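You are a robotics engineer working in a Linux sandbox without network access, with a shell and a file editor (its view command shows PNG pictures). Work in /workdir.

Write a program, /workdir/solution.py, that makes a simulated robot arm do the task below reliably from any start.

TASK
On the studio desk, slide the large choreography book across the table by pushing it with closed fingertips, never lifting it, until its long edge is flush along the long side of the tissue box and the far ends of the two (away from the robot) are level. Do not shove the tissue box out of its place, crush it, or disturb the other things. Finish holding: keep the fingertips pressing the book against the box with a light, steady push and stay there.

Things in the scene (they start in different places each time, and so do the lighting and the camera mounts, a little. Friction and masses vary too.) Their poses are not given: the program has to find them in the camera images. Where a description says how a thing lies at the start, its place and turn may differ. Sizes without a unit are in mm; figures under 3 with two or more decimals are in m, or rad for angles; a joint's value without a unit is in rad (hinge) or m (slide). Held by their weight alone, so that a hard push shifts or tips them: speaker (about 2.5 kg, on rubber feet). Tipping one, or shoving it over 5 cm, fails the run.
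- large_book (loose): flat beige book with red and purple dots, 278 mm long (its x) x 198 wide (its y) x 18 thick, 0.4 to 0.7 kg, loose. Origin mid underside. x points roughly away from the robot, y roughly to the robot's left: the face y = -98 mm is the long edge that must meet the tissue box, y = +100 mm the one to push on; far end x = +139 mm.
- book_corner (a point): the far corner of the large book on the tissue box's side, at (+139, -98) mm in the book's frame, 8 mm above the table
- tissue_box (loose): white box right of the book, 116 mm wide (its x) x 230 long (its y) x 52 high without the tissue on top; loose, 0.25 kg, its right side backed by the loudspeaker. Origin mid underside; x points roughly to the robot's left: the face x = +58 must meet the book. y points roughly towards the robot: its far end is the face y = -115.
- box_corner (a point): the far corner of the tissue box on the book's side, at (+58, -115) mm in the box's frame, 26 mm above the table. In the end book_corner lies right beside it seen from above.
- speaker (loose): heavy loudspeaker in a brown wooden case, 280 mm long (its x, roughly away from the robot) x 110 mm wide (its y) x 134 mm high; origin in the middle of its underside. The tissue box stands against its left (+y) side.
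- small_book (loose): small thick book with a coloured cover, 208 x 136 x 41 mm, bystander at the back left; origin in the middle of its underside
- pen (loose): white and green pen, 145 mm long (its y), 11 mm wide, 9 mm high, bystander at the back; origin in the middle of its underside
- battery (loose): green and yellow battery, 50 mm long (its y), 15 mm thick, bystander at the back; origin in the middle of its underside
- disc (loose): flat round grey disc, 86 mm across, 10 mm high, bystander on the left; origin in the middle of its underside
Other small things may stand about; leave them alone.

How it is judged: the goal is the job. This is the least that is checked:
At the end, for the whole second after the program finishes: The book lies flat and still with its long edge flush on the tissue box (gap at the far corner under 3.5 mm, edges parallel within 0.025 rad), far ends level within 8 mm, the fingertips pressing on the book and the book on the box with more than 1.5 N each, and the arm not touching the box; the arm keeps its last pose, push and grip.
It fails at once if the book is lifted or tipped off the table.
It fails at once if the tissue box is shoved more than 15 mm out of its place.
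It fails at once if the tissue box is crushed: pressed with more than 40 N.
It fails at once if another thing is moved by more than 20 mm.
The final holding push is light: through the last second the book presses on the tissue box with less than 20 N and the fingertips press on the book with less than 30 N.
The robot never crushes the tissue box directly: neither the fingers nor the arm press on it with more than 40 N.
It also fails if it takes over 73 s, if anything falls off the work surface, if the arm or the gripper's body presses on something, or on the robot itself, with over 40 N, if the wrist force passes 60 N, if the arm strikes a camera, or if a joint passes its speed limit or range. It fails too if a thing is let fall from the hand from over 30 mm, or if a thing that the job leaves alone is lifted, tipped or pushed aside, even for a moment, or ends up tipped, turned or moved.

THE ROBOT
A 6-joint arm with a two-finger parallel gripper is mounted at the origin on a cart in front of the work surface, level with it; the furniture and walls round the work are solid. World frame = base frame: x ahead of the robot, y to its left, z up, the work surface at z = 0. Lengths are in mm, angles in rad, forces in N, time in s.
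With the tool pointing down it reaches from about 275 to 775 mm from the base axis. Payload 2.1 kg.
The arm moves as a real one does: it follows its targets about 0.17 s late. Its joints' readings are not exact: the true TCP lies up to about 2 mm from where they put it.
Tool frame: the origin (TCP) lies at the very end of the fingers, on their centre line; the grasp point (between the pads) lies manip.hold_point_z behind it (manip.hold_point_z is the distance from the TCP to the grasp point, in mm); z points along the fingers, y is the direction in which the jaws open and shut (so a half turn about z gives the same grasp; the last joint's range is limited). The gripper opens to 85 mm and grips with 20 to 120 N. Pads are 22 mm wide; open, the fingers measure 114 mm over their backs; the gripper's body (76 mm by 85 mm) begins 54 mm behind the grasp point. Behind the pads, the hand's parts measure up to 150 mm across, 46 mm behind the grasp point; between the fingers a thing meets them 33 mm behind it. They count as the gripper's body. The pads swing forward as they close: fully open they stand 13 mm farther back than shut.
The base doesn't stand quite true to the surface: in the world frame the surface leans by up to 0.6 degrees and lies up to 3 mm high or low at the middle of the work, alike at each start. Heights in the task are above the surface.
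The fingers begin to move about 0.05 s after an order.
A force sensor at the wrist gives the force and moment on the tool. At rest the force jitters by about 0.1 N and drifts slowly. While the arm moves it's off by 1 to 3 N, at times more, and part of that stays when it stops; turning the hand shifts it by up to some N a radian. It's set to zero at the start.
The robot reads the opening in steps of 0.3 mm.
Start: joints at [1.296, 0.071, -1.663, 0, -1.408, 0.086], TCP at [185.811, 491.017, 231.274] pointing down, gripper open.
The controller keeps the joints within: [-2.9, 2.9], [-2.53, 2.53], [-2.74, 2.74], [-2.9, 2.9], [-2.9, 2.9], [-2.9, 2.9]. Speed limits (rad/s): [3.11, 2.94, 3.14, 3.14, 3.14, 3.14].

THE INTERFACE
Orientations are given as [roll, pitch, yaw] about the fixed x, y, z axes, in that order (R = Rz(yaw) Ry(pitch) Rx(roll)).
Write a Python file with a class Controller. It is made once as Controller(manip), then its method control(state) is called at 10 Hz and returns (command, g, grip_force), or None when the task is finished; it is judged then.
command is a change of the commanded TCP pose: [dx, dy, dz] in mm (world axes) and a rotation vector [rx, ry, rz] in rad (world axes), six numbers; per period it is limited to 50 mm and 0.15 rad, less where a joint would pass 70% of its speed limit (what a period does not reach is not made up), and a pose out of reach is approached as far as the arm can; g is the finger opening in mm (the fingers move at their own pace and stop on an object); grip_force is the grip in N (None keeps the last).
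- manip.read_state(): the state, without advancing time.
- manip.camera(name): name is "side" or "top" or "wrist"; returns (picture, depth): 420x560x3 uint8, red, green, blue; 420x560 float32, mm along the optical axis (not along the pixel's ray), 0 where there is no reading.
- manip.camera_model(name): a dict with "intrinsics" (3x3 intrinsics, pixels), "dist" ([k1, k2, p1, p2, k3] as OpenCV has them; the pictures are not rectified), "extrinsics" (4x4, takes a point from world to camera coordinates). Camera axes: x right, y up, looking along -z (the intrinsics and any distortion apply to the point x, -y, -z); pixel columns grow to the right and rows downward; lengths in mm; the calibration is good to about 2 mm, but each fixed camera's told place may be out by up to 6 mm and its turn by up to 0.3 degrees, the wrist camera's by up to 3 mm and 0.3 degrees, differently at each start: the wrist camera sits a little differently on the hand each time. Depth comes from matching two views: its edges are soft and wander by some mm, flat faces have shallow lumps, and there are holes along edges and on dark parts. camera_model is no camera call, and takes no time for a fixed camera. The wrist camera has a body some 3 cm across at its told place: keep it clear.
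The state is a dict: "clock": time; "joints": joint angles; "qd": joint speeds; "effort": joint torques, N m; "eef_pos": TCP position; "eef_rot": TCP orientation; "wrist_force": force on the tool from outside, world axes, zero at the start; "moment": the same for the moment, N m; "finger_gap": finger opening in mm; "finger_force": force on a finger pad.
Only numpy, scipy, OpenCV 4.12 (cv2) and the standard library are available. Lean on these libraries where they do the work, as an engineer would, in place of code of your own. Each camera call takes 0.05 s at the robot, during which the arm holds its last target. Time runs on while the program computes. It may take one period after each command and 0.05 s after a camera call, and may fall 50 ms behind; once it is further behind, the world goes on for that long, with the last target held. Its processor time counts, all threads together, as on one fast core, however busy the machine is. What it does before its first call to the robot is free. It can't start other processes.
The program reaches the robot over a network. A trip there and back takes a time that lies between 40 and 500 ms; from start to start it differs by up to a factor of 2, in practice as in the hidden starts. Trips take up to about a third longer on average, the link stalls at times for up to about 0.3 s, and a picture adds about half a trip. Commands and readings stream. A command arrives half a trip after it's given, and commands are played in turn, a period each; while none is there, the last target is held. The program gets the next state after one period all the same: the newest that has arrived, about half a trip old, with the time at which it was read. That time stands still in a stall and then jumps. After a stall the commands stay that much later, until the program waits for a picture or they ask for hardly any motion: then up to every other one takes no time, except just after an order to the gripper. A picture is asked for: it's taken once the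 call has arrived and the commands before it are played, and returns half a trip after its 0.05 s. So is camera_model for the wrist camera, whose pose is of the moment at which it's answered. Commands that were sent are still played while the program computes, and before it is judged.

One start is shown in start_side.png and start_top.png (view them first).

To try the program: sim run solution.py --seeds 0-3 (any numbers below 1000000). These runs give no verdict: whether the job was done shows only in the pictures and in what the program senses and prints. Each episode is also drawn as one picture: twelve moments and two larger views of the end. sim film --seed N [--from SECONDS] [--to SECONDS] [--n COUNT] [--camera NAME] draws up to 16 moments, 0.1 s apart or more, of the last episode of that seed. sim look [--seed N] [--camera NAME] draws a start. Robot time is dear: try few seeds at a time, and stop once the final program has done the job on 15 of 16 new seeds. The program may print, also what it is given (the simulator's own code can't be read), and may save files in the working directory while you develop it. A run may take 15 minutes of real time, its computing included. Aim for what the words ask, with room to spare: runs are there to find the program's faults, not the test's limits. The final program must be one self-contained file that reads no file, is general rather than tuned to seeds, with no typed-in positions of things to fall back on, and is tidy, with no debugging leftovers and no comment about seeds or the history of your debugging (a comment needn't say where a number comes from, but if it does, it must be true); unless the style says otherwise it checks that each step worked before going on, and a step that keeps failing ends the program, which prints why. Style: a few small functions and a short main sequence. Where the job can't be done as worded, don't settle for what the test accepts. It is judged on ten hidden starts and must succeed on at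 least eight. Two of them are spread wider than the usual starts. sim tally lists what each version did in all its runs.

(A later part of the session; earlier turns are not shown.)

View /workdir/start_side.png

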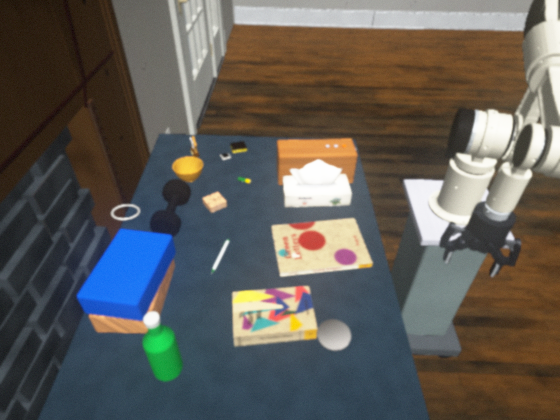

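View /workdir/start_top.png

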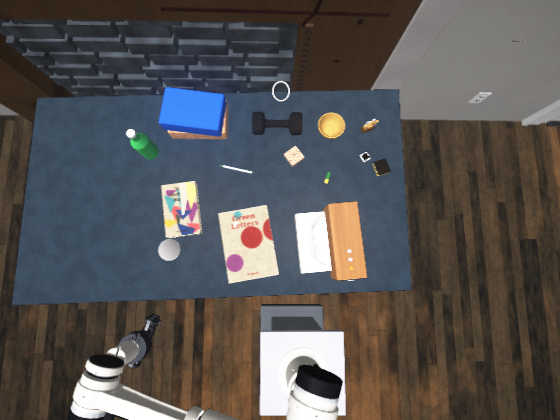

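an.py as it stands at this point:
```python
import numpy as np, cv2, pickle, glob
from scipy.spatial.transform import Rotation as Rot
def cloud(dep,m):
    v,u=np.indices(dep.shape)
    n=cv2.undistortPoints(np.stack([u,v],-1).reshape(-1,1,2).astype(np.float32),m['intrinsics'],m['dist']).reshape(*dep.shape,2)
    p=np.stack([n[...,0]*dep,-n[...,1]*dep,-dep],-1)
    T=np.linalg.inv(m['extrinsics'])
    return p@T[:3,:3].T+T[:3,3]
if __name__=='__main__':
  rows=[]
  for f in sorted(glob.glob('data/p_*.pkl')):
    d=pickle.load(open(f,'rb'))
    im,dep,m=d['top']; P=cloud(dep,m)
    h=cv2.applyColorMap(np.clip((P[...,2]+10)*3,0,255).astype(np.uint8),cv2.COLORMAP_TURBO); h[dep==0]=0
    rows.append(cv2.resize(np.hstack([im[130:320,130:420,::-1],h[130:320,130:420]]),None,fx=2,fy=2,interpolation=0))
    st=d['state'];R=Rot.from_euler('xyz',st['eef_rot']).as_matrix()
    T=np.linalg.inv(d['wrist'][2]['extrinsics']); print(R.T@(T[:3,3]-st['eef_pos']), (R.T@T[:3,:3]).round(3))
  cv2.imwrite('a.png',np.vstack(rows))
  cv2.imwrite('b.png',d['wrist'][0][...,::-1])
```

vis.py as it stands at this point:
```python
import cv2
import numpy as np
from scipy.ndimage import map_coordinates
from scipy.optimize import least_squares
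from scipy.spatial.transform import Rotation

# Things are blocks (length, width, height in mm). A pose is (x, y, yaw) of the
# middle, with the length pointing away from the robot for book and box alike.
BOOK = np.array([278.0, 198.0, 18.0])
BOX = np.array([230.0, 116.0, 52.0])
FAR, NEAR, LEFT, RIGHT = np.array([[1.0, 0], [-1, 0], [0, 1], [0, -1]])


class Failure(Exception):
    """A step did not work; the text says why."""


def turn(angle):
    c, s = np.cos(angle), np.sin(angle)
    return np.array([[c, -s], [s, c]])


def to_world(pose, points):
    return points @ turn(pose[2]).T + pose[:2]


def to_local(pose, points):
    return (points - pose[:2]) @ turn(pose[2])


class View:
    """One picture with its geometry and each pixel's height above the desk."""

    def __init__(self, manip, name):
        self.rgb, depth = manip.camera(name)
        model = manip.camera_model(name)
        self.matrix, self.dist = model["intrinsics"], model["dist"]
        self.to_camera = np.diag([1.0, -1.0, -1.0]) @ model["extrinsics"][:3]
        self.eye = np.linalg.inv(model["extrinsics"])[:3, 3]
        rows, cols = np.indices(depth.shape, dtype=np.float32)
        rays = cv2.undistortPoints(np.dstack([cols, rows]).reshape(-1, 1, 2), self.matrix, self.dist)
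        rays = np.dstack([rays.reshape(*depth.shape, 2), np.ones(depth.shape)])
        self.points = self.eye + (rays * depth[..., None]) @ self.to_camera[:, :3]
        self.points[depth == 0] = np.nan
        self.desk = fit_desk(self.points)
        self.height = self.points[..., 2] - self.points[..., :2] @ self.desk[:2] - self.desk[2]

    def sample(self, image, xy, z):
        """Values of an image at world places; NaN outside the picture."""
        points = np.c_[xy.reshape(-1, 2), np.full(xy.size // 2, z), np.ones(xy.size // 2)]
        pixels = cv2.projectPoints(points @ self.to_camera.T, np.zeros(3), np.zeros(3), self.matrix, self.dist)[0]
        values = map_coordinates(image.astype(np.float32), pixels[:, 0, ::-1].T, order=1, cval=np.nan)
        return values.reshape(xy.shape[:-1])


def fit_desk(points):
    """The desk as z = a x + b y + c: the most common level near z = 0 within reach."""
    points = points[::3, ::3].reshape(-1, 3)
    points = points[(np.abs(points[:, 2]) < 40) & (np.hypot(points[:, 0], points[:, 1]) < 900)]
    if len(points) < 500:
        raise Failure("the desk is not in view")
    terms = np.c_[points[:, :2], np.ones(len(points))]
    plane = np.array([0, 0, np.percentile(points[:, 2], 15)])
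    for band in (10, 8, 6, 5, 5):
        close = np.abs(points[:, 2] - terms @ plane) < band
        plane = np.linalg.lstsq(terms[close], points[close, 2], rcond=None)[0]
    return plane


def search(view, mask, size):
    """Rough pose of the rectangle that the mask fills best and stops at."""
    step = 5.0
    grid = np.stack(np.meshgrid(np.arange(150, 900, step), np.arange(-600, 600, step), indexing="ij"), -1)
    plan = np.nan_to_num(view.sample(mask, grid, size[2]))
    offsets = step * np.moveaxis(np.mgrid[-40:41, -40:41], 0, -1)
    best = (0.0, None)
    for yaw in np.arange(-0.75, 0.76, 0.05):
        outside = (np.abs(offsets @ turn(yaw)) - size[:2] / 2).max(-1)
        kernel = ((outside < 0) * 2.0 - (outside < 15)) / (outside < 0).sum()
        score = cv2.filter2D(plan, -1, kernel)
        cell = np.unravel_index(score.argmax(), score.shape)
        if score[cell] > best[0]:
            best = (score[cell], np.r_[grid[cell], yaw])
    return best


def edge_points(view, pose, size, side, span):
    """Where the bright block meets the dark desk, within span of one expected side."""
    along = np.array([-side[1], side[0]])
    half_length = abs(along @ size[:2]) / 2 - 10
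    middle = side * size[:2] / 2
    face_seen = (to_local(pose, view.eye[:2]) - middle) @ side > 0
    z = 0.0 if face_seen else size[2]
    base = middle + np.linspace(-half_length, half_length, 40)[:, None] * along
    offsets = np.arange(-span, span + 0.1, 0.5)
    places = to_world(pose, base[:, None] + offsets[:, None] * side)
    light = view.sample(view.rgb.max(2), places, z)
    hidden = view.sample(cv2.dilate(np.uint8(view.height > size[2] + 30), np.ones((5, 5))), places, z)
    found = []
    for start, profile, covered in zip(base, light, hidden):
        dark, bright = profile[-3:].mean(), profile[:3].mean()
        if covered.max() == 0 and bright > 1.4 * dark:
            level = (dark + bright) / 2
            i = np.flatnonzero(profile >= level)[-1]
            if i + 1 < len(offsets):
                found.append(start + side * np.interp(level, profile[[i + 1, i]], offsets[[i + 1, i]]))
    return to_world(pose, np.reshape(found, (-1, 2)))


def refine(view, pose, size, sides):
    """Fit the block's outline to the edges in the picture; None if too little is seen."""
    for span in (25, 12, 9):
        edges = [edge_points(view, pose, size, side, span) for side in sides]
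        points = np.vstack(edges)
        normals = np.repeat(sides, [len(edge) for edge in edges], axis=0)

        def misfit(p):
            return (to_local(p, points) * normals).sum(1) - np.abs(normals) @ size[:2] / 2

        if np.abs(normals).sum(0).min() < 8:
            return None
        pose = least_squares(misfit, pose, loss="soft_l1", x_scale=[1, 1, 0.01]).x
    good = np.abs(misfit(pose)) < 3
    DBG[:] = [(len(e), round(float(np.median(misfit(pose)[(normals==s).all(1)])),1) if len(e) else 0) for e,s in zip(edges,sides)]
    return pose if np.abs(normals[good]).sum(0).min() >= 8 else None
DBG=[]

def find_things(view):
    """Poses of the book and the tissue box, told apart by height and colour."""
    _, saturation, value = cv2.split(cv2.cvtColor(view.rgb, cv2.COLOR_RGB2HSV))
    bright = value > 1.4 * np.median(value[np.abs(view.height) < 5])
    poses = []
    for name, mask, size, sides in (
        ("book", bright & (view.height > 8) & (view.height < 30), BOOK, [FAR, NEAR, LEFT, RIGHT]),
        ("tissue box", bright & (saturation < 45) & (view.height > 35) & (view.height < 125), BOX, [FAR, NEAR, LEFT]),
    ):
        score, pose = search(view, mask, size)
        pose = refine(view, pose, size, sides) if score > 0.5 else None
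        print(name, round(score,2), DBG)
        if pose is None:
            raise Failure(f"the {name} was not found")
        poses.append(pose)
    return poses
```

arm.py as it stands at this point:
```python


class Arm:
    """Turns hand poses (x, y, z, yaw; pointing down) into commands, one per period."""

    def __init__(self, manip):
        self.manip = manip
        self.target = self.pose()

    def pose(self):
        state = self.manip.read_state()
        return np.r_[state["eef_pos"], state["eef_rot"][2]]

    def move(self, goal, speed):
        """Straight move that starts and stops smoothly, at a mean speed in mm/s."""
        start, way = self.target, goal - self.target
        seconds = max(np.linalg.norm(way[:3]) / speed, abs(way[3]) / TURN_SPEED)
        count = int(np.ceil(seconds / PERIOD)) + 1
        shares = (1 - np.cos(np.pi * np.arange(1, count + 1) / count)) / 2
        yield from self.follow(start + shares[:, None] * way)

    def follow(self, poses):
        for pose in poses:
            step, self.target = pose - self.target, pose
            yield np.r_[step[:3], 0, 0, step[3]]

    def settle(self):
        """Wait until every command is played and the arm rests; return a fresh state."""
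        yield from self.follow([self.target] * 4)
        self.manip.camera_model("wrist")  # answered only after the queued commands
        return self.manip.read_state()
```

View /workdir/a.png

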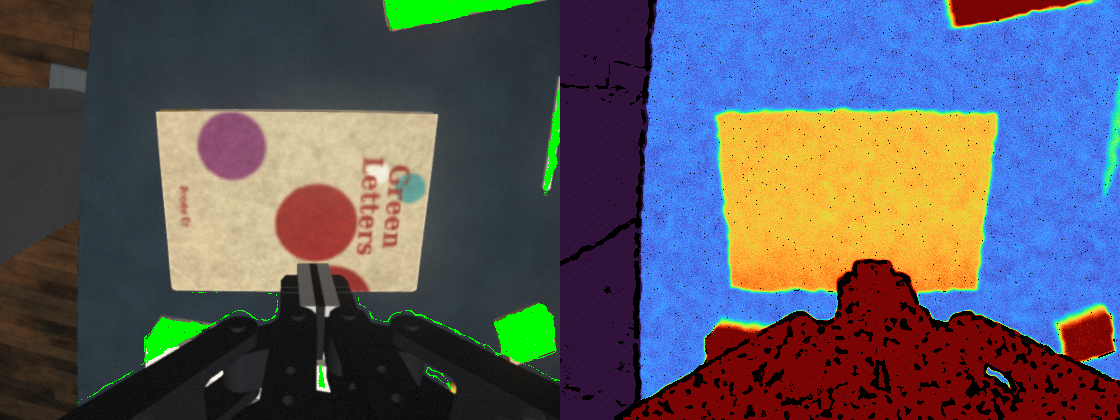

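```bash
cd /workdir; cat > solution.py <<'E'
"""Push the large book flush against the tissue box, far ends level, and keep it pressed there.

The top camera finds both things, and one wrist picture ties that camera to the hand.
The book is then moved in short strokes, each planned from a new picture, and the last
millimetres are closed by feel. Lengths are in mm, angles in rad, forces in N.
"""
from collections import namedtuple

import cv2
import numpy as np
from scipy.ndimage import map_coordinates
from scipy.optimize import least_squares

# Things are blocks (length, width, height). A pose is (x, y, yaw) of the middle, with
# the length pointing away from the robot. A side is named by its outward normal.
BOOK = np.array([278.0, 198.0, 18.0])
BOX = np.array([230.0, 116.0, 52.0])
FAR, NEAR, LEFT, RIGHT = (1, 0), (-1, 0), (0, 1), (0, -1)

PERIOD = 0.1
TRAVEL_SPEED, NEAR_SPEED, PUSH_SPEED, TURN_SPEED = 180.0, 60.0, 25.0, 0.8
REACH = (285.0, 760.0)
SURVEY_HEIGHT, HOVER_HEIGHT, PUSH_HEIGHT = 230.0, 70.0, 7.0
GRIP = 40.0
FINGER_HALF = np.array([11.0, 16.0])  # closed fingertips, along the tool's x and y
LANDING_GAP, SLIDING_GAP = 8.0, 4.0   # between fingertips and book when not pushing

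FRICTION_RADIUS = 110.0  # the book's resistance to turning, as torque per sliding force
MAX_SLANT = 0.75         # of a push against the side's normal, so that the pads stick
MAX_STROKE = 40.0
PRESS_GAP = 7.0          # nearer to the box than this, the book is moved by feel
LEVEL_AIM, LEVEL_LIMIT, SKEW_LIMIT = 3.0, 5.0, 0.02
HOLD_FORCE, HOLD_BAND = 12.5, 1.5
STIFFNESS = 6.0          # N/mm, on the high side so that the force rises without overshoot
LAST_RETRY, LAST_STROKE = 45.0, 62.0  # clock times

Stroke = namedtuple("Stroke", "side spot end")  # side and point pushed on, book pose after


class Failure(Exception):
    """A step did not work; the text says why."""


def turn(angle):
    c, s = np.cos(angle), np.sin(angle)
    return np.array([[c, -s], [s, c]])


def to_world(pose, points):
    return points @ turn(pose[2]).T + pose[:2]


def to_local(pose, points):
    return (points - pose[:2]) @ turn(pose[2])


# ---------------------------------------------------------------- seeing

class View:
    """One picture, its geometry (moved by shift) and each pixel's height above the desk."""

    def __init__(self, manip, name, shift=(0, 0)):
        self.rgb, depth = manip.camera(name)
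        model = manip.camera_model(name)
        self.matrix, self.dist = model["intrinsics"], model["dist"]
        self.axes = np.diag([1.0, -1.0, -1.0]) @ model["extrinsics"][:3, :3]
        self.eye = np.linalg.inv(model["extrinsics"])[:3, 3] + np.r_[shift, 0]
        rows, cols = np.indices(depth.shape, dtype=np.float32)
        rays = cv2.undistortPoints(np.dstack([cols, rows]).reshape(-1, 1, 2), self.matrix, self.dist)
        rays = np.dstack([rays.reshape(*depth.shape, 2), np.ones(depth.shape)])
        self.points = self.eye + (rays * depth[..., None]) @ self.axes
        self.points[depth == 0] = np.nan
        self.desk = fit_desk(self.points)
        self.height = self.points[..., 2] - self.points[..., :2] @ self.desk[:2] - self.desk[2]

    def sample(self, image, xy, z):
        """Values of an image at world places; NaN outside the picture."""
        points = (np.c_[xy.reshape(-1, 2), np.full(xy.size // 2, z)] - self.eye) @ self.axes.T
        pixels = cv2.projectPoints(points, np.zeros(3), np.zeros(3), self.matrix, self.dist)[0]
        values = map_coordinates(image.astype(np.float32), pixels[:, 0, ::-1].T, order=1, cval=np.nan)
        return values.reshape(xy.shape[:-1])


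def fit_desk(points):
    """The desk as z = a x + b y + c: the lowest broad level near z = 0 around the robot."""
    points = points[::3, ::3].reshape(-1, 3)
    points = points[(np.abs(points[:, 2]) < 40) & (np.hypot(points[:, 0], points[:, 1]) < 900)]
    if len(points) < 500:
        raise Failure("the desk is not in view")
    terms = np.c_[points[:, :2], np.ones(len(points))]
    plane = np.array([0, 0, np.percentile(points[:, 2], 15)])
    for band in (10, 8, 6, 5, 5):
        close = np.abs(points[:, 2] - terms @ plane) < band
        plane = np.linalg.lstsq(terms[close], points[close, 2], rcond=None)[0]
    return plane


def search(view, mask, size, name):
    """Rough pose of the rectangle that the mask fills best without spilling over."""
    grid = np.moveaxis(np.mgrid[150:900:5.0, -600:600:5.0], 0, -1)
    offsets = np.moveaxis(np.mgrid[-200:201:5.0, -200:201:5.0], 0, -1)
    plan = np.nan_to_num(view.sample(mask, grid, size[2]))
    best, pose = 0.5, None
    for yaw in np.arange(-0.75, 0.76, 0.05):
        outside = (np.abs(offsets @ turn(yaw)) - size[:2] / 2).max(-1)
        score = cv2.filter2D(plan, -1, (2.0 * (outside < 0) - (outside < 15)) / (outside < 0).sum())
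        cell = np.unravel_index(score.argmax(), score.shape)
        if score[cell] > best:
            best, pose = score[cell], np.r_[grid[cell], yaw]
    if pose is None:
        raise Failure(f"the {name} was not found")
    return pose


def edge_points(view, pose, size, side, span):
    """Where the bright block meets the dark desk, within span of one expected side."""
    along = np.array([-side[1], side[0]])
    middle = side * size[:2] / 2
    half_length = abs(along @ size[:2]) / 2 - 10
    starts = middle + np.linspace(-half_length, half_length, 40)[:, None] * along
    offsets = np.arange(-span, span + 0.1, 0.5)
    places = to_world(pose, starts[:, None] + offsets[:, None] * side)
    # A side that faces the camera ends at its lower edge, any other at its upper edge.
    z = 0.0 if (to_local(pose, view.eye[:2]) - middle) @ side > 0 else size[2]
    taller = cv2.dilate(np.uint8(view.height > size[2] + 30), np.ones((5, 5)))
    found = []
    for start, light, hidden in zip(starts, view.sample(view.rgb.max(2), places, z),
                                    view.sample(taller, places, z)):
        bright, dark = light[:3].mean(), light[-3:].mean()
        level = (bright + dark) / 2
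        if hidden.max() == 0 and bright > 1.4 * dark and light[-1] < level:
            i = np.flatnonzero(light >= level)[-1]
            found.append(start + side * np.interp(level, light[[i + 1, i]], offsets[[i + 1, i]]))
    return to_world(pose, np.reshape(found, (-1, 2)))


def fit_block(view, guess, size, sides, name):
    """Fit a block's outline to the picture. What hidden sides leave open stays as guessed."""
    def misfit(pose):
        return (to_local(pose, points) * normals).sum(1) - np.abs(normals) @ size[:2] / 2

    pose = guess
    for span in (25, 12, 9):
        edges = [edge_points(view, pose, size, np.array(side), span) for side in sides]
        points, normals = np.vstack(edges), np.repeat(sides, [len(edge) for edge in edges], axis=0)
        pose = least_squares(lambda p: np.r_[misfit(p), (p - guess) * [0.3, 0.3, 10]], pose,
                             loss="soft_l1", x_scale=[1, 1, 0.01]).x
    if (np.abs(misfit(pose)) < 3).sum() < 30:
        raise Failure(f"too little of the {name}'s outline is to be seen")
    return pose


def fit_book(view, guess):
    return fit_block(view, guess, BOOK, [FAR, NEAR, LEFT, RIGHT], "book")


def fit_box(view, guess):
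    return fit_block(view, guess, BOX, [FAR, NEAR, LEFT], "tissue box")


def find_things(view):
    """Poses of the book and the tissue box, told from the rest by size, height and colour."""
    _, saturation, value = cv2.split(cv2.cvtColor(view.rgb, cv2.COLOR_RGB2HSV))
    bright = value > 1.4 * np.median(value[np.abs(view.height) < 5])
    low = bright & (view.height > 8) & (view.height < 30)
    white = bright & (saturation < 45) & (view.height > 35) & (view.height < 125)
    return (fit_book(view, search(view, low, BOOK, "book")),
            fit_box(view, search(view, white, BOX, "tissue box")))


def find_clutter(view, book):
    """Places round the book where something stands on the desk."""
    outside = (np.abs(to_local(book, view.points[..., :2])) - BOOK[:2] / 2).max(-1)
    raised = np.uint8((view.height > 5) & (view.height < 150) & (outside > 7))
    return view.points[cv2.morphologyEx(raised, cv2.MORPH_OPEN, np.ones((4, 4))) > 0][::4, :2]


class Scene:
    """What is known of the desk and the things on it, in the hand's coordinates."""

    def __init__(self, book, box, wrist_view):
        self.book = fit_book(wrist_view, book)
        self.shift = self.book[:2] - book[:2]  # corrects the top camera
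        self.box = box + np.r_[self.shift, 0]
        self.desk = wrist_view.desk
        self.clutter = find_clutter(wrist_view, self.book)
        # From the TCP to a side that it pushes on; measured anew after each stroke.
        self.standoff = dict.fromkeys((FAR, NEAR, LEFT), FINGER_HALF[0] + 1)

    def errors(self):
        """How far the book's far end is beyond the box's, its mean gap, and its skew."""
        x, y = to_local(self.box, self.book[:2])
        return x + (BOOK[0] - BOX[0]) / 2, y - (BOOK[1] + BOX[1]) / 2, self.book[2] - self.box[2]

    def hand(self, book, side, spot, gap=0.0, height=PUSH_HEIGHT):
        """Hand pose with the fingertips square to a side of the book, a gap away from a spot."""
        xy = to_world(book, spot + np.multiply(side, self.standoff[side] + gap))
        return np.r_[xy, self.desk @ np.r_[xy, 1] + height, book[2] + side[1] * np.pi / 2]

    def is_free(self, start, end):
        """Whether the lowered fingertips can go straight from one hand pose to another."""
        return all(REACH[0] < np.hypot(*hand[:2]) < REACH[1] and not
                   (np.abs(to_local(hand[[0, 1, 3]], self.clutter)) < FINGER_HALF + 4).all(1).any()
                   for hand in np.linspace(start, end, 8))


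# ---------------------------------------------------------------- planning

def stroke_for(scene, side, shift, spin):
    """The stroke on a side that shifts (in the box's axes) and spins the book, if there is one.

    A sliding book goes the way it is pushed and turns by the push's lever arm over
    FRICTION_RADIUS squared per mm, which fixes the line of the push and so the spot.
    """
    end = scene.book + np.r_[turn(scene.box[2]) @ shift, spin]
    length = np.linalg.norm(shift)
    heading = turn(scene.box[2] - scene.book[2] - spin / 2) @ shift / length
    if -heading @ side < np.cos(MAX_SLANT):
        return None
    lever = FRICTION_RADIUS ** 2 * spin / length
    spot = np.linalg.solve([[heading[1], -heading[0]], side], [lever, np.abs(side) @ BOOK[:2] / 2])
    on_side = np.all(np.abs(spot) <= BOOK[:2] / 2 - np.where(side, -1, 18))
    free = scene.is_free(scene.hand(scene.book, side, spot, LANDING_GAP), scene.hand(end, side, spot))
    return Stroke(side, spot, end) if on_side and free else None


def side_stroke(scene, steering):
    """Part of the way to the box, aiming to be level and parallel a little before it."""
    ahead, gap, skew = scene.errors()
    shift = -np.array([steering * ahead, 0.85 * gap])
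    share = min(0.65, MAX_STROKE / np.linalg.norm(shift))
    return stroke_for(scene, LEFT, share * shift, -share * skew)


def end_stroke(scene):
    """Level the far ends by pushing on an end of the book."""
    ahead, gap, skew = scene.errors()
    shift = -np.array([ahead, np.clip(0.3 * abs(ahead), 0, max(gap - 15, 0) / 3)])
    return stroke_for(scene, FAR if ahead > 0 else NEAR, shift, -skew * min(1, abs(ahead) / 50))


def plan_stroke(scene):
    """Push on the long side; on an end only if the book cannot be steered level from there."""
    ahead, gap, _ = scene.errors()
    options = [end_stroke(scene)] if abs(ahead) > LEVEL_AIM else []
    if gap > PRESS_GAP:
        slanted = [side_stroke(scene, steering) for steering in (1, 0.85, 0.7, 0.5, 0.25, 0, -0.25)]
        options = slanted[:2] + options + slanted[2:]
    for stroke in options:
        if stroke:
            return stroke
    raise Failure("there is no free place within reach to push the book from")


# ---------------------------------------------------------------- moving

class Arm:
    """Turns hand poses (x, y, z, yaw; pointing down) into commands, one per period."""

    def __init__(self, manip):
        self.manip = manip
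        state = manip.read_state()
        self.target = np.r_[state["eef_pos"], state["eef_rot"][2]]

    def clock(self):
        return self.manip.read_state()["clock"]

    def move(self, goal, speed):
        """Go straight to a pose, starting and stopping smoothly, at a mean speed."""
        way = goal - self.target
        seconds = max(np.linalg.norm(way[:3]) / speed, abs(way[3]) / TURN_SPEED)
        phases = np.linspace(0, np.pi, int(np.ceil(seconds / PERIOD)) + 2)
        self.target = goal
        for share in np.diff(-np.cos(phases) / 2):
            yield share * np.r_[way[:3], 0, 0, way[3]]

    def rest(self):
        """Let the arm catch up with its target."""
        yield from [np.zeros(6)] * 4

    def look(self, name, shift=(0, 0)):
        yield from self.rest()
        view = View(self.manip, name, shift)
        self.check_arrival()
        return view

    def feel(self):
        """The force on the hand once it has come to rest."""
        yield from self.rest()
        self.manip.camera_model("wrist")  # is answered only after all commands are played
        self.check_arrival()
        return self.manip.read_state()["wrist_force"]

    def check_arrival(self):
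        miss = np.linalg.norm(self.manip.read_state()["eef_pos"] - self.target[:3])
        if miss > 8:
            raise Failure(f"the hand stopped {miss:.0f} mm from its target")


def rise(arm, scene):
    """Lift the hand to where it clears the things on the desk."""
    z = scene.desk @ np.r_[arm.target[:2], 1] + HOVER_HEIGHT
    if arm.target[2] < z - 1:
        yield from arm.move(np.r_[arm.target[:2], z, arm.target[3]], TRAVEL_SPEED / 2)


def approach(arm, scene, side, spot):
    """Bring the fingertips just outside a spot: along the side if they are there, else from above."""
    ready = scene.hand(scene.book, side, spot, SLIDING_GAP)
    if abs(arm.target[2] - ready[2]) < 5 and side == LEFT and scene.is_free(arm.target, ready):
        yield from arm.move(ready, NEAR_SPEED)
        return
    yield from rise(arm, scene)
    yield from arm.move(scene.hand(scene.book, side, spot, LANDING_GAP, HOVER_HEIGHT), TRAVEL_SPEED)
    yield from arm.move(scene.hand(scene.book, side, spot, LANDING_GAP), NEAR_SPEED)
    yield from arm.move(ready, PUSH_SPEED)


def back_off(arm, scene, side):
    way = turn(scene.book[2]) @ side * (SLIDING_GAP + 2)
    yield from arm.move(arm.target + np.r_[way, 0, 0], PUSH_SPEED)


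# ---------------------------------------------------------------- the job

def survey(arm):
    """Find the things from above, then measure the book and its surroundings from close by."""
    book, box = find_things(View(arm.manip, "top"))
    above = np.r_[to_world(book, np.array([0.0, 20.0])), SURVEY_HEIGHT, book[2] + np.pi / 2]
    yield from arm.move(above, TRAVEL_SPEED)
    return Scene(book, box, (yield from arm.look("wrist")))


def push(arm, scene, stroke):
    """Make one stroke, the hand turning with the book, and see where the book went."""
    side, spot, end = stroke
    yield from approach(arm, scene, side, spot)
    yield from arm.move(scene.hand(scene.book, side, spot), PUSH_SPEED)
    yield from arm.move(scene.hand(end, side, spot), PUSH_SPEED)
    tip = arm.target[:2]
    yield from back_off(arm, scene, side)
    if side != LEFT:  # from an end the arm hides the book
        yield from rise(arm, scene)
        yield from arm.move(scene.hand(end, LEFT, LEFT * BOOK[:2] / 2, 0, HOVER_HEIGHT), TRAVEL_SPEED)
    scene.book = fit_book((yield from arm.look("top", scene.shift)), end)
    standoff = to_local(scene.book, tip) @ side - spot @ side
    if abs(standoff - FINGER_HALF[0]) > 9:
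        raise Failure("the book did not follow the fingertips")
    scene.standoff[side] = standoff


def bring_alongside(arm, scene):
    """Push until the book lies level with the box and almost on it."""
    while True:
        ahead, gap, _ = scene.errors()
        if gap <= PRESS_GAP and abs(ahead) <= LEVEL_AIM:
            return
        if arm.clock() > LAST_STROKE:
            raise Failure(f"out of time, the book {gap:.0f} mm from the box and {ahead:.0f} mm off level")
        yield from push(arm, scene, plan_stroke(scene))


def press(arm, scene):
    """Close the last gap in small steps until the fingertips feel the holding force."""
    spot = np.array([(BOOK[0] - BOX[0]) / 4, BOOK[1] / 2])  # between the middles of book and box
    outward = np.r_[turn(scene.box[2]) @ LEFT, 0]
    gap = scene.errors()[1]
    yield from approach(arm, scene, LEFT, spot)
    unloaded = yield from arm.feel()
    travel = max(gap - 2, 0)
    yield from arm.move(scene.hand(scene.book, LEFT, spot, -travel), PUSH_SPEED)
    for _ in range(20):
        force = ((yield from arm.feel()) - unloaded) @ outward
        if abs(force - HOLD_FORCE) < HOLD_BAND:
            return force
        step = min((HOLD_FORCE - force) / STIFFNESS, 1.5)
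        travel += step
        if travel > gap + 12:
            raise Failure("the tissue box gives way instead of taking the push")
        yield from arm.move(arm.target - step * np.r_[outward, 0], PUSH_SPEED)
    raise Failure("the holding force does not settle")


def is_aligned(arm, scene):
    """Look at book and box again while holding."""
    view = yield from arm.look("top", scene.shift)
    scene.book, scene.box = fit_book(view, scene.book), fit_box(view, scene.box)
    ahead, gap, skew = scene.errors()
    print(f"far ends {ahead:.1f} mm off level, gap {gap:.1f} mm, skew {skew:.3f} rad")
    return abs(ahead) < LEVEL_LIMIT and abs(skew) < SKEW_LIMIT and gap < PRESS_GAP


def do_job(manip):
    arm = Arm(manip)
    scene = yield from survey(arm)
    while True:
        yield from bring_alongside(arm, scene)
        force = yield from press(arm, scene)
        if (yield from is_aligned(arm, scene)):
            print(f"done: holding the book against the box with {force:.1f} N")
            return
        if arm.clock() > LAST_RETRY:
            raise Failure("the book is not aligned with the box and there is no time for another try")
        yield from back_off(arm, scene, LEFT)


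class Controller:
    def __init__(self, manip):
        self.job = do_job(manip)

    def control(self, state):
        try:
            return next(self.job), 0.0, GRIP
        except StopIteration:
            return None
        except Failure as failure:
            print(f"stopped: {failure}")
            return None
E
cat > dbg_tail.py <<'E'

import pickle,time
np.set_printoptions(precision=2,suppress=True,linewidth=200)
_push=push
def push(arm,scene,s):
    e0=scene.errors()
    if not hasattr(scene,'b0'):
        scene.b0=scene.box.copy(); print('start',np.array(e0),'book',scene.book,'shift',scene.shift,'desk',(scene.desk@[480,80,1]).round(1))
    yield from _push(arm,scene,s)
    a,g,k=scene.errors()
    print(f"{arm.clock():.1f} {s.side} spot {s.spot.round()} -> {a:.1f} {g:.1f} {k:.3f} miss {to_local(s.end,scene.book[:2])} {scene.book[2]-s.end[2]:.3f} slip {to_local(scene.book,arm.target[:2])[0]-s.spot[0]:.1f} so {scene.standoff[s.side]:.1f}")
_feel=Arm.feel
FF=[]
def feel(s):
    f=yield from _feel(s); FF.append(round(float(f[1]),1)); return f
Arm.feel=feel
_al=is_aligned
def is_aligned(arm,scene):
    r=yield from _al(arm,scene)
    print('F',FF,arm.manip.read_state()['wrist_force'],'box moved',to_local(scene.b0,scene.box[:2]),round(scene.box[2]-scene.b0[2],3)); FF.clear()
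    return r
E
cat solution.py dbg_tail.py > dbg.py; sim run dbg.py --seeds 0-3
```

```text
seed 0: ran (23.49 s, 1.2 s of it while the program computed)
  peaks (forces smoothed over 0.04 s; joint_speed as a share of its limit): {'wrist_N': 12.39, 'joint_speed': 0.23}
  printed:
    start [66.57 86.22 -0.09] book [554.81  21.57  -0.02] shift [-4.61 -2.43] desk -3.6
    10.6 (0, 1) spot [65. 99.] -> 40.5 55.8 -0.043 miss [ 0.88 -0.75] 0.009 slip 0.4 so 12.2
    13.9 (0, 1) spot [69. 99.] -> 16.5 25.2 -0.012 miss [ 1.98 -0.21] 0.003 slip -1.5 so 12.2
    16.3 (0, 1) spot [68. 99.] -> 6.6 11.1 -0.006 miss [ 0.85 -0.12] -0.001 slip -1.0 so 12.4
    18.5 (0, 1) spot [61. 99.] -> 2.9 5.2 -0.003 miss [0.55 0.2 ] -0.001 slip -0.6 so 12.3
    far ends 1.5 mm off level, gap 2.7 mm, skew 0.005 rad
    F [0.4, 9.4, 12.7] [-2.09 12.66  0.44] box moved [ 0. -0.] -0.009
    done: holding the book against the box with 12.4 N
seed 1: ran (22.57 s, 1.2 s of it while the program computed)
  peaks (forces smoothed over 0.04 s; joint_speed as a share of its limit): {'wrist_N': 11.24, 'joint_speed': 0.28}
  printed:
    start [47.83 70.68  0.14] book [518.02 118.51   0.23] shift [ 0.89 -9.61] desk 0.5
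    10.1 (0, 1) spot [115.  99.] -> 25.5 37.5 0.067 miss [ 0.06 -0.06] 0.003 slip -0.2 so 11.8
    12.9 (0, 1) spot [113.  99.] -> 9.3 17.1 0.021 miss [0.34 0.28] -0.003 slip -0.9 so 11.8
    15.4 (0, 1) spot [82. 99.] -> 4.0 7.2 0.001 miss [ 0.74 -0.49] -0.007 slip -1.6 so 12.8
    17.5 (0, 1) spot [66. 99.] -> 1.9 3.4 0.000 miss [0.46 0.2 ] -0.000 slip -0.5 so 12.6
    far ends 1.4 mm off level, gap 2.3 mm, skew 0.002 rad
    F [-0.1, 7.6, 11.3] [-0.75 11.21 -1.9 ] box moved [ 0. -0.] -0.004
    done: holding the book against the box with 11.4 N
seed 2: ran (34.23 s, 1.01 s of it while the program computed)
  peaks (forces smoothed over 0.04 s; joint_speed as a share of its limit): {'wrist_N': 12.01, 'joint_speed': 0.18}
  printed:
    start [41.41 99.07 -0.17] book [544.56 119.89  -0.29] shift [-5.2 -3.1] desk -5.2
    10.2 (0, 1) spot [11. 99.] -> 24.2 63.2 -0.081 miss [0.44 0.05] 0.014 slip 1.6 so 11.8
    13.5 (0, 1) spot [20. 99.] -> 9.8 28.2 -0.019 miss [1.31 0.01] 0.010 slip 0.2 so 11.6
    15.9 (0, 1) spot [30. 99.] -> 4.1 13.0 -0.004 miss [0.67 0.35] 0.002 slip -0.3 so 11.2
    18.1 (0, 1) spot [32. 99.] -> 1.8 5.2 -0.004 miss [ 0.41 -0.59] -0.003 slip -0.7 so 11.9
    stopped: the holding force does not settle
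seed 3: ran (22.11 s, 1.17 s of it while the program computed)
  peaks (forces smoothed over 0.04 s; joint_speed as a share of its limit): {'wrist_N': 11.37, 'joint_speed': 0.25}
  printed:
    start [50.76 85.66 -0.16] book [416.7  163.13  -0.02] shift [-1.63  5.02] desk -1.5
    9.5 (0, 1) spot [27. 99.] -> 29.3 53.3 -0.069 miss [1.39 0.63] 0.020 slip 1.3 so 10.9
    12.8 (0, 1) spot [40. 99.] -> 11.7 23.7 -0.015 miss [ 1.46 -0.11] 0.010 slip -0.1 so 10.6
    15.4 (0, 1) spot [47. 99.] -> 4.6 10.7 -0.003 miss [0.52 0.1 ] 0.002 slip -0.3 so 10.4
    17.3 (0, 1) spot [45. 99.] -> 2.0 4.5 -0.003 miss [ 0.34 -0.28] -0.002 slip -0.5 so 10.8
    far ends 1.6 mm off level, gap 1.5 mm, skew -0.001 rad
    F [-0.6, 4.7, 10.7] [-4.16 10.54 -1.18] box moved [ 0.08 -0.  ] -0.001
    done: holding the book against the box with 11.8 N
seed 0 drawn, picture: /workdir/pics/film_26_0.png
seed 1 drawn, picture: /workdir/pics/film_26_1.png
seed 2 drawn, picture: /workdir/pics/film_26_2.png
seed 3 drawn, picture: /workdir/pics/film_26_3.png
4 run
```

```bash
cd /workdir; cat >> dbg_tail.py <<'E'
def feel(s):
    f=yield from _feel(s); st=s.manip.read_state(); print('   feel',round(st['clock'],1),s.target[:3],st['eef_pos'],f); return f
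Arm.feel=feel
E
cat solution.py dbg_tail.py > dbg.py; sim run dbg.py --seeds 2
```

```text
seed 2: ran (34.23 s, 1.01 s of it while the program computed)
  peaks (forces smoothed over 0.04 s; joint_speed as a share of its limit): {'wrist_N': 12.01, 'joint_speed': 0.18}
  printed:
    start [41.41 99.07 -0.17] book [544.56 119.89  -0.29] shift [-5.2 -3.1] desk -5.2
    10.2 (0, 1) spot [11. 99.] -> 24.2 63.2 -0.081 miss [0.44 0.05] 0.014 slip 1.6 so 11.8
    13.5 (0, 1) spot [20. 99.] -> 9.8 28.2 -0.019 miss [1.31 0.01] 0.010 slip 0.2 so 11.6
    15.9 (0, 1) spot [30. 99.] -> 4.1 13.0 -0.004 miss [0.67 0.35] 0.002 slip -0.3 so 11.2
    18.1 (0, 1) spot [32. 99.] -> 1.8 5.2 -0.004 miss [ 0.41 -0.59] -0.003 slip -0.7 so 11.9
       feel 19.2 [520.28 144.06   2.08] [520.35 144.15   2.32] [ 0.    0.32 -0.12]
       feel 20.0 [519.35 136.9    2.05] [519.41 137.47   2.48] [-0.71  3.12 -0.13]
       feel 20.7 [519.16 135.41   2.05] [519.29 136.88   2.52] [-0.96  9.96 -0.94]
       feel 21.3 [519.1  134.91   2.05] [519.48 136.56   2.55] [ 0.33 10.85 -1.8 ]
       feel 22.0 [519.06 134.58   2.05] [519.52 136.32   2.58] [ 0.54 11.01 -1.87]
       feel 22.6 [519.02 134.28   2.05] [519.53 136.03   2.6 ] [ 1.17 10.83 -1.94]
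       feel 23.3 [518.98 133.96   2.05] [519.54 135.72   2.62] [ 0.89 10.84 -1.89]
       feel 23.9 [518.94 133.63   2.05] [519.5  135.39   2.62] [ 0.94 10.83 -1.8 ]
       feel 24.6 [518.9  133.31   2.05] [519.47 135.07   2.62] [ 1.03 11.03 -1.76]
       feel 25.3 [518.86 133.02   2.05] [519.43 134.78   2.61] [ 1.41 10.8  -2.01]
       feel 26.0 [518.82 132.71   2.05] [519.4  134.47   2.62] [ 1.05 10.81 -1.73]
       feel 26.7 [518.78 132.38   2.05] [519.36 134.15   2.62] [ 1.16 10.61 -2.  ]
       feel 27.3 [518.74 132.03   2.05] [519.31 133.78   2.61] [ 1.21 10.55 -1.88]
       feel 28.0 [518.69 131.67   2.05] [519.27 133.43   2.62] [ 1.28 10.81 -2.07]
       feel 28.7 [518.65 131.35   2.05] [519.22 133.11   2.61] [ 1.18 10.61 -1.66]
       feel 29.3 [518.61 130.99   2.05] [519.18 132.75   2.61] [ 1.3  10.67 -2.12]
       feel 30.0 [518.57 130.65   2.05] [519.13 132.41   2.61] [ 1.03 10.62 -1.69]
       feel 30.6 [518.52 130.3    2.05] [519.09 132.06   2.62] [ 1.16 10.81 -1.96]
       feel 31.3 [518.48 129.98   2.05] [519.05 131.73   2.62] [ 1.31 10.63 -1.88]
       feel 32.0 [518.44 129.63   2.05] [519.02 131.39   2.62] [ 1.31 10.79 -1.96]
       feel 32.7 [518.4  129.31   2.05] [518.97 131.06   2.61] [ 1.09 10.79 -1.87]
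    stopped: the holding force does not settle
seed 2 drawn, picture: /workdir/pics/film_27_2.png
1 run
```

```bash
cd /workdir; sim film --seed 2 --from 19 --to 34 --n 4 --camera top
```

View /workdir/pics/film_27_2.png

```text
picture: /workdir/pics/part_0_2.png
```

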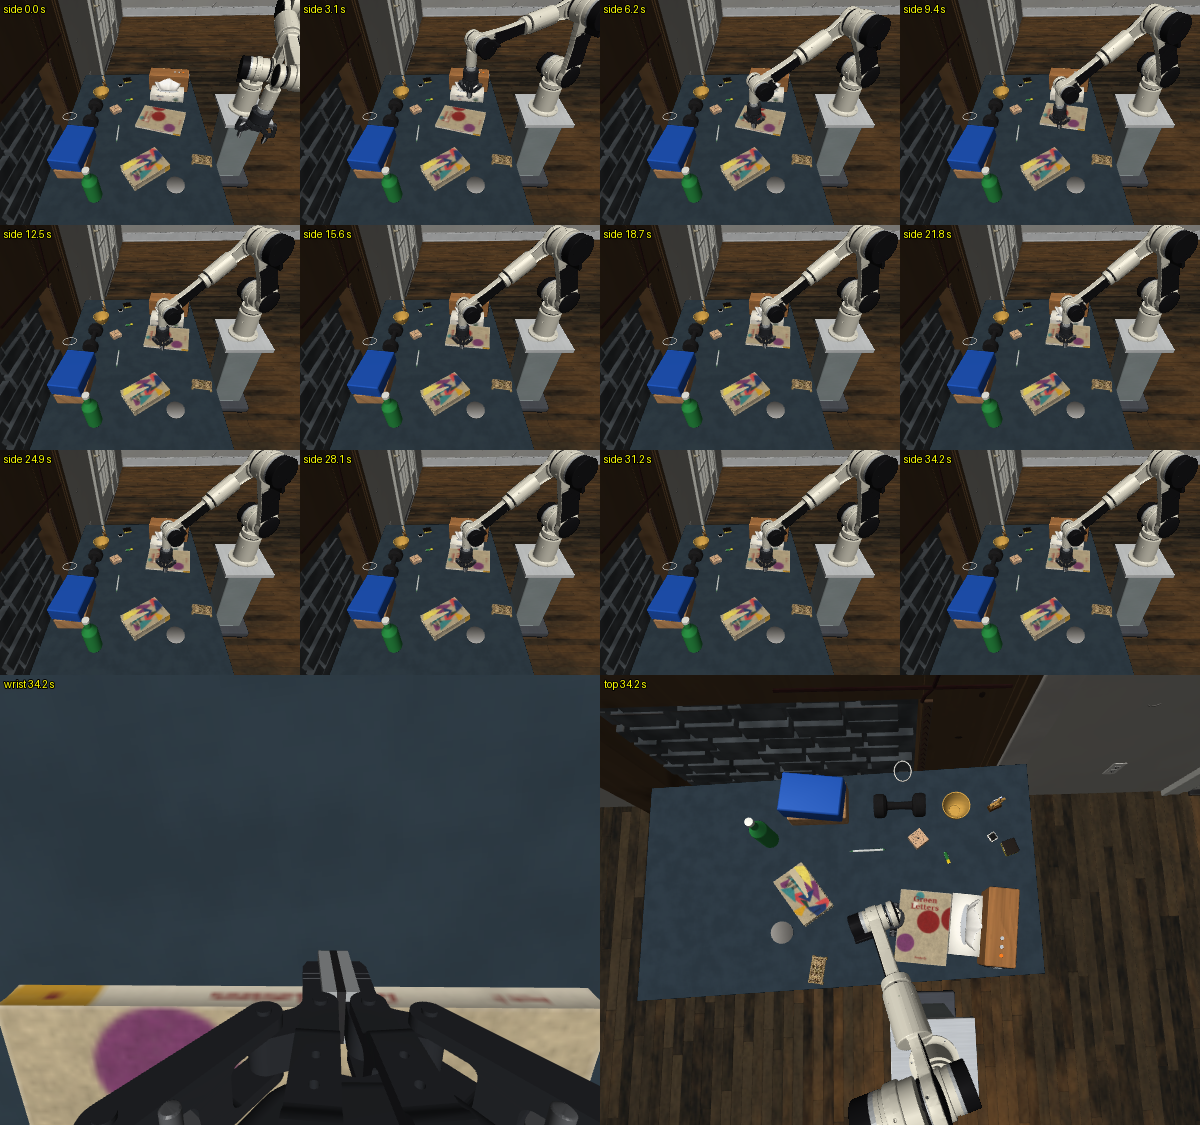

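View /workdir/pics/part_0_2.png

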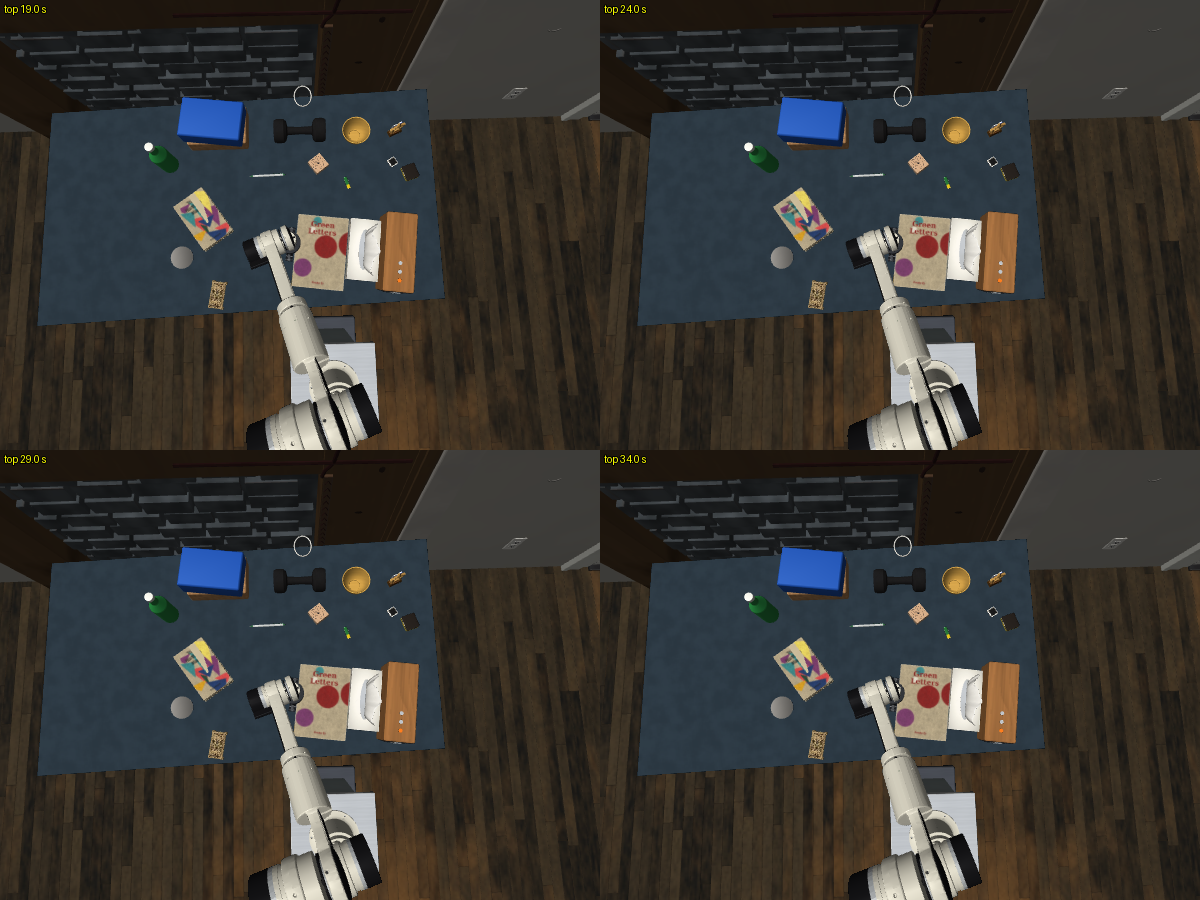

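```bash
cd /workdir; python3 - <<'E'
s=open('solution.py').read()
def rep(a,b):
    global s
    assert s.count(a)==1,a
    s=s.replace(a,b)
rep("""PRESS_GAP = 7.0          # nearer to the box than this, the book is moved by feel
LEVEL_AIM, LEVEL_LIMIT, SKEW_LIMIT = 3.0, 5.0, 0.02
HOLD_FORCE, HOLD_BAND = 12.5, 1.5
""","""STAGE_GAP = 8.0          # the strokes leave the book level and parallel this far from the box
FEEL_GAP = 5.0           # nearer to the box than this, the book is moved by feel
LEVEL_AIM, LEVEL_LIMIT, SKEW_LIMIT = 3.0, 5.0, 0.02
HOLD_FORCE, HOLD_BAND = 5.0, 1.0  # of the book on the box; little more can slide the speaker
MAX_DRAG = 6.0           # the most that sliding the book alone is taken to need
""")
rep("""FINGER_HALF[0] + 1)
""","""FINGER_HALF[0] + 1)
        self.drag = 0.0  # force that slides the book
""")
rep('''    """Part of the way to the box, aiming to be level and parallel a little before it."""
    ahead, gap, skew = scene.errors()
    shift = -np.array([steering * ahead, 0.85 * gap])
    share = min(0.65, MAX_STROKE / np.linalg.norm(shift))
''','''    """Towards lying level and parallel just off the box; a long way is taken in parts."""
    ahead, gap, skew = scene.errors()
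    shift = -np.array([steering * ahead, gap - STAGE_GAP])
    length = np.linalg.norm(shift)
    share = 1.0 if length < MAX_STROKE / 3 else min(0.7, MAX_STROKE / length)
''')
rep("    if gap > PRESS_GAP:\n","    if gap > STAGE_GAP + 3:\n")
rep("if gap <= PRESS_GAP and abs","if gap <= STAGE_GAP + 3 and abs")
rep("and gap < PRESS_GAP","and abs(gap) < FEEL_GAP")
rep("[np.zeros(6)] * 4","[np.zeros(6)] * 5")
rep("if miss > 8:","if miss > 10:")
a=s.index("def press(");b=s.index("def is_aligned")
s=s[:a]+'''def press(arm, scene):
    """Close the last gap in small steps until the push exceeds the book's drag by HOLD_FORCE."""
    spot = np.array([(BOOK[0] - BOX[0]) / 4, BOOK[1] / 2])  # between the middles of book and box
    outward = np.r_[turn(scene.box[2]) @ LEFT, 0]
    gap = scene.errors()[1]
    yield from approach(arm, scene, LEFT, spot)
    unloaded = yield from arm.feel()
    travel = max(gap - FEEL_GAP, 0)
    yield from arm.move(scene.hand(scene.book, LEFT, spot, -travel), PUSH_SPEED)
    scene.drag = np.clip(((yield from arm.feel()) - unloaded) @ outward, scene.drag, MAX_DRAG)
    force = 0.0
    for _ in range(20):
        step = (HOLD_FORCE - force) / STIFFNESS
        travel += step
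        if travel > gap + 6:
            raise Failure("the tissue box gives way instead of taking the push")
        yield from arm.move(arm.target - step * np.r_[outward, 0], PUSH_SPEED)
        force = ((yield from arm.feel()) - unloaded) @ outward - scene.drag
        if abs(force - HOLD_FORCE) < HOLD_BAND:
            return force
    raise Failure("the holding force does not settle")


'''+s[b:]
open('solution.py','w').write(s)
d=open('dbg_tail.py').read()
d=d[:d.rindex("def feel(s):")]
d+="    \n"
d=d.replace("print('F',FF,","print('drag',round(scene.drag,1),'F',FF,")
open('dbg_tail.py','w').write(d)
E
cat solution.py dbg_tail.py > dbg.py; sim run dbg.py --seeds 2,4,7,19
```

```text
seed 2: ran (26.55 s, 1.19 s of it while the program computed)
  peaks (forces smoothed over 0.04 s; joint_speed as a share of its limit): {'wrist_N': 5.97, 'joint_speed': 0.18}
  printed:
    start [41.41 99.07 -0.17] book [544.54 119.91  -0.29] shift [-5.22 -3.07] desk -5.2
    10.4 (0, 1) spot [ 9. 99.] -> 25.2 62.8 -0.086 miss [0.36 0.19] 0.014 slip 1.7 so 11.7
    13.9 (0, 1) spot [20. 99.] -> 9.9 26.4 -0.019 miss [ 1.43 -0.02] 0.009 slip 0.0 so 11.5
    16.6 (0, 1) spot [39. 99.] -> 3.7 13.5 -0.004 miss [0.73 0.03] 0.002 slip -0.4 so 11.4
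    19.0 (0, 1) spot [57. 99.] -> 0.6 7.7 -0.003 miss [ 0.56 -0.25] -0.003 slip -0.9 so 11.8
    far ends -1.4 mm off level, gap 2.0 mm, skew 0.006 rad
    drag 1.5 F [0.0, 1.4, 1.2, 1.1, 2.1, 5.8] [-1.26  5.86 -0.35] box moved [ 0.62 -0.  ] -0.009
    done: holding the book against the box with 4.2 N
seed 4: ran (47.54 s, 1.68 s of it while the program computed)
  peaks (forces smoothed over 0.04 s; joint_speed as a share of its limit): {'wrist_N': 12.38, 'joint_speed': 0.31}
  printed:
    start [ 67.51 116.48  -0.19] book [533.94  50.08  -0.23] shift [ 3.39 -3.88] desk -4.1
    10.5 (0, 1) spot [22. 99.] -> 48.6 85.3 -0.120 miss [1.86 3.02] 0.011 slip -0.2 so 8.7
    14.1 (0, 1) spot [32. 99.] -> 28.5 51.2 -0.058 miss [ 1.22 -0.11] 0.009 slip 0.1 so 8.6
    17.5 (0, 1) spot [44. 99.] -> 9.9 21.0 -0.010 miss [1.32 0.05] 0.007 slip -0.3 so 8.2
    20.0 (0, 1) spot [65. 99.] -> 3.7 10.8 -0.006 miss [ 0.77 -1.1 ] -0.003 slip -1.1 so 9.5
    29.2 (1, 0) spot [139.   2.] -> 1.1 10.6 -0.008 miss [ 1.06 -0.2 ] -0.002 slip -140.3 so 10.9
    far ends 0.9 mm off level, gap 6.1 mm, skew -0.003 rad
    drag 6.0 F [0.0, 8.0, 11.8] [-1.62 11.89  0.51] box moved [-0.03  0.  ] -0.002
    far ends 2.7 mm off level, gap 6.3 mm, skew -0.015 rad
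    drag 6.0 F [-0.4, 7.7, 12.2, 12.3, 11.8, 10.7] [ 1.15 10.74 -2.06] box moved [0.23 0.  ] 0.011
    far ends 1.1 mm off level, gap 6.0 mm, skew -0.004 rad
    drag 6.0 F [-0.2, 7.7, 12.1, 12.1, 12.3, 11.3] [ 1.46 11.57 -1.4 ] box moved [-0.01  0.  ] 0.0
    stopped: the book is not aligned with the box and there is no time for another try
seed 7: ran (28.23 s, 1.18 s of it while the program computed)
  peaks (forces smoothed over 0.04 s; joint_speed as a share of its limit): {'wrist_N': 7.2, 'joint_speed': 0.2}
  printed:
    start [65.58 88.79 -0.11] book [502.97 204.78  -0.19] shift [-0.05  0.74] desk -3.0
    9.8 (0, 1) spot [51. 99.] -> 41.4 58.3 -0.050 miss [0.99 0.68] 0.018 slip 1.3 so 10.4
    13.5 (0, 1) spot [64. 99.] -> 18.1 27.3 -0.014 miss [ 2.09 -0.1 ] 0.006 slip -1.2 so 10.2
    16.3 (0, 1) spot [83. 99.] -> 6.8 14.2 -0.005 miss [1.35 0.4 ] -0.001 slip -1.4 so 9.8
    18.5 (0, 1) spot [82. 99.] -> 2.1 7.1 -0.005 miss [ 1.07 -0.93] -0.005 slip -1.6 so 11.2
    far ends 1.1 mm off level, gap 1.0 mm, skew -0.000 rad
    drag 1.9 F [0.3, 2.2, 2.4, 2.6, 2.5, 5.3, 6.2, 6.9] [-1.29  6.98 -1.06] box moved [ 0.2 -0. ] -0.006
    done: holding the book against the box with 4.6 N
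seed 19: ran (52.8 s, 1.68 s of it while the program computed)
  peaks (forces smoothed over 0.04 s; joint_speed as a share of its limit): {'wrist_N': 16.42, 'joint_speed': 0.31}
  printed:
    start [ 76.74 111.34   0.  ] book [514.27  29.78  -0.07] shift [-6.57 -7.17] desk -1.8
    10.6 (0, 1) spot [74. 99.] -> 53.3 80.4 0.025 miss [0.4  1.15] 0.022 slip 2.1 so 9.2
    14.1 (0, 1) spot [80. 99.] -> 30.9 48.0 0.016 miss [ 1.32 -0.23] 0.002 slip -1.1 so 9.2
    17.4 (0, 1) spot [83. 99.] -> 10.2 20.0 0.007 miss [0.98 0.04] 0.002 slip -0.8 so 9.0
    19.7 (0, 1) spot [92. 99.] -> 4.2 11.1 -0.004 miss [ 1.16 -0.49] -0.006 slip -1.9 so 10.1
    28.9 (1, 0) spot [139.   2.] -> 0.4 10.5 -0.004 miss [ 0.42 -0.58] -0.001 slip -139.5 so 11.6
    far ends -0.1 mm off level, gap 5.3 mm, skew -0.002 rad
    drag 6.0 F [-0.1, 15.9, 16.5, 13.3, 10.6] [-0.37 10.54 -1.52] box moved [ 0.36 -0.  ] -0.002
    far ends -0.0 mm off level, gap 5.2 mm, skew -0.002 rad
    drag 6.0 F [0.3, 11.3, 16.1, 14.2, 9.8, 9.4, 9.5, 12.1] [ 1.18 12.16 -2.31] box moved [ 0.38 -0.  ] -0.001
    far ends -0.2 mm off level, gap 5.2 mm, skew -0.001 rad
    drag 6.0 F [0.2, 11.3, 15.8, 13.8, 9.7, 10.0, 10.0, 10.0, 12.2, 12.1] [ 1.1  12.12 -1.96] box moved [ 0.35 -0.  ] -0.002
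    stopped: the book is not aligned with the box and there is no time for another try
seed 2 drawn, picture: /workdir/pics/film_31_2.png
seed 4 drawn, picture: /workdir/pics/film_31_4.png
seed 7 drawn, picture: /workdir/pics/film_31_7.png
seed 19 drawn, picture: /workdir/pics/film_31_19.png
4 run
```

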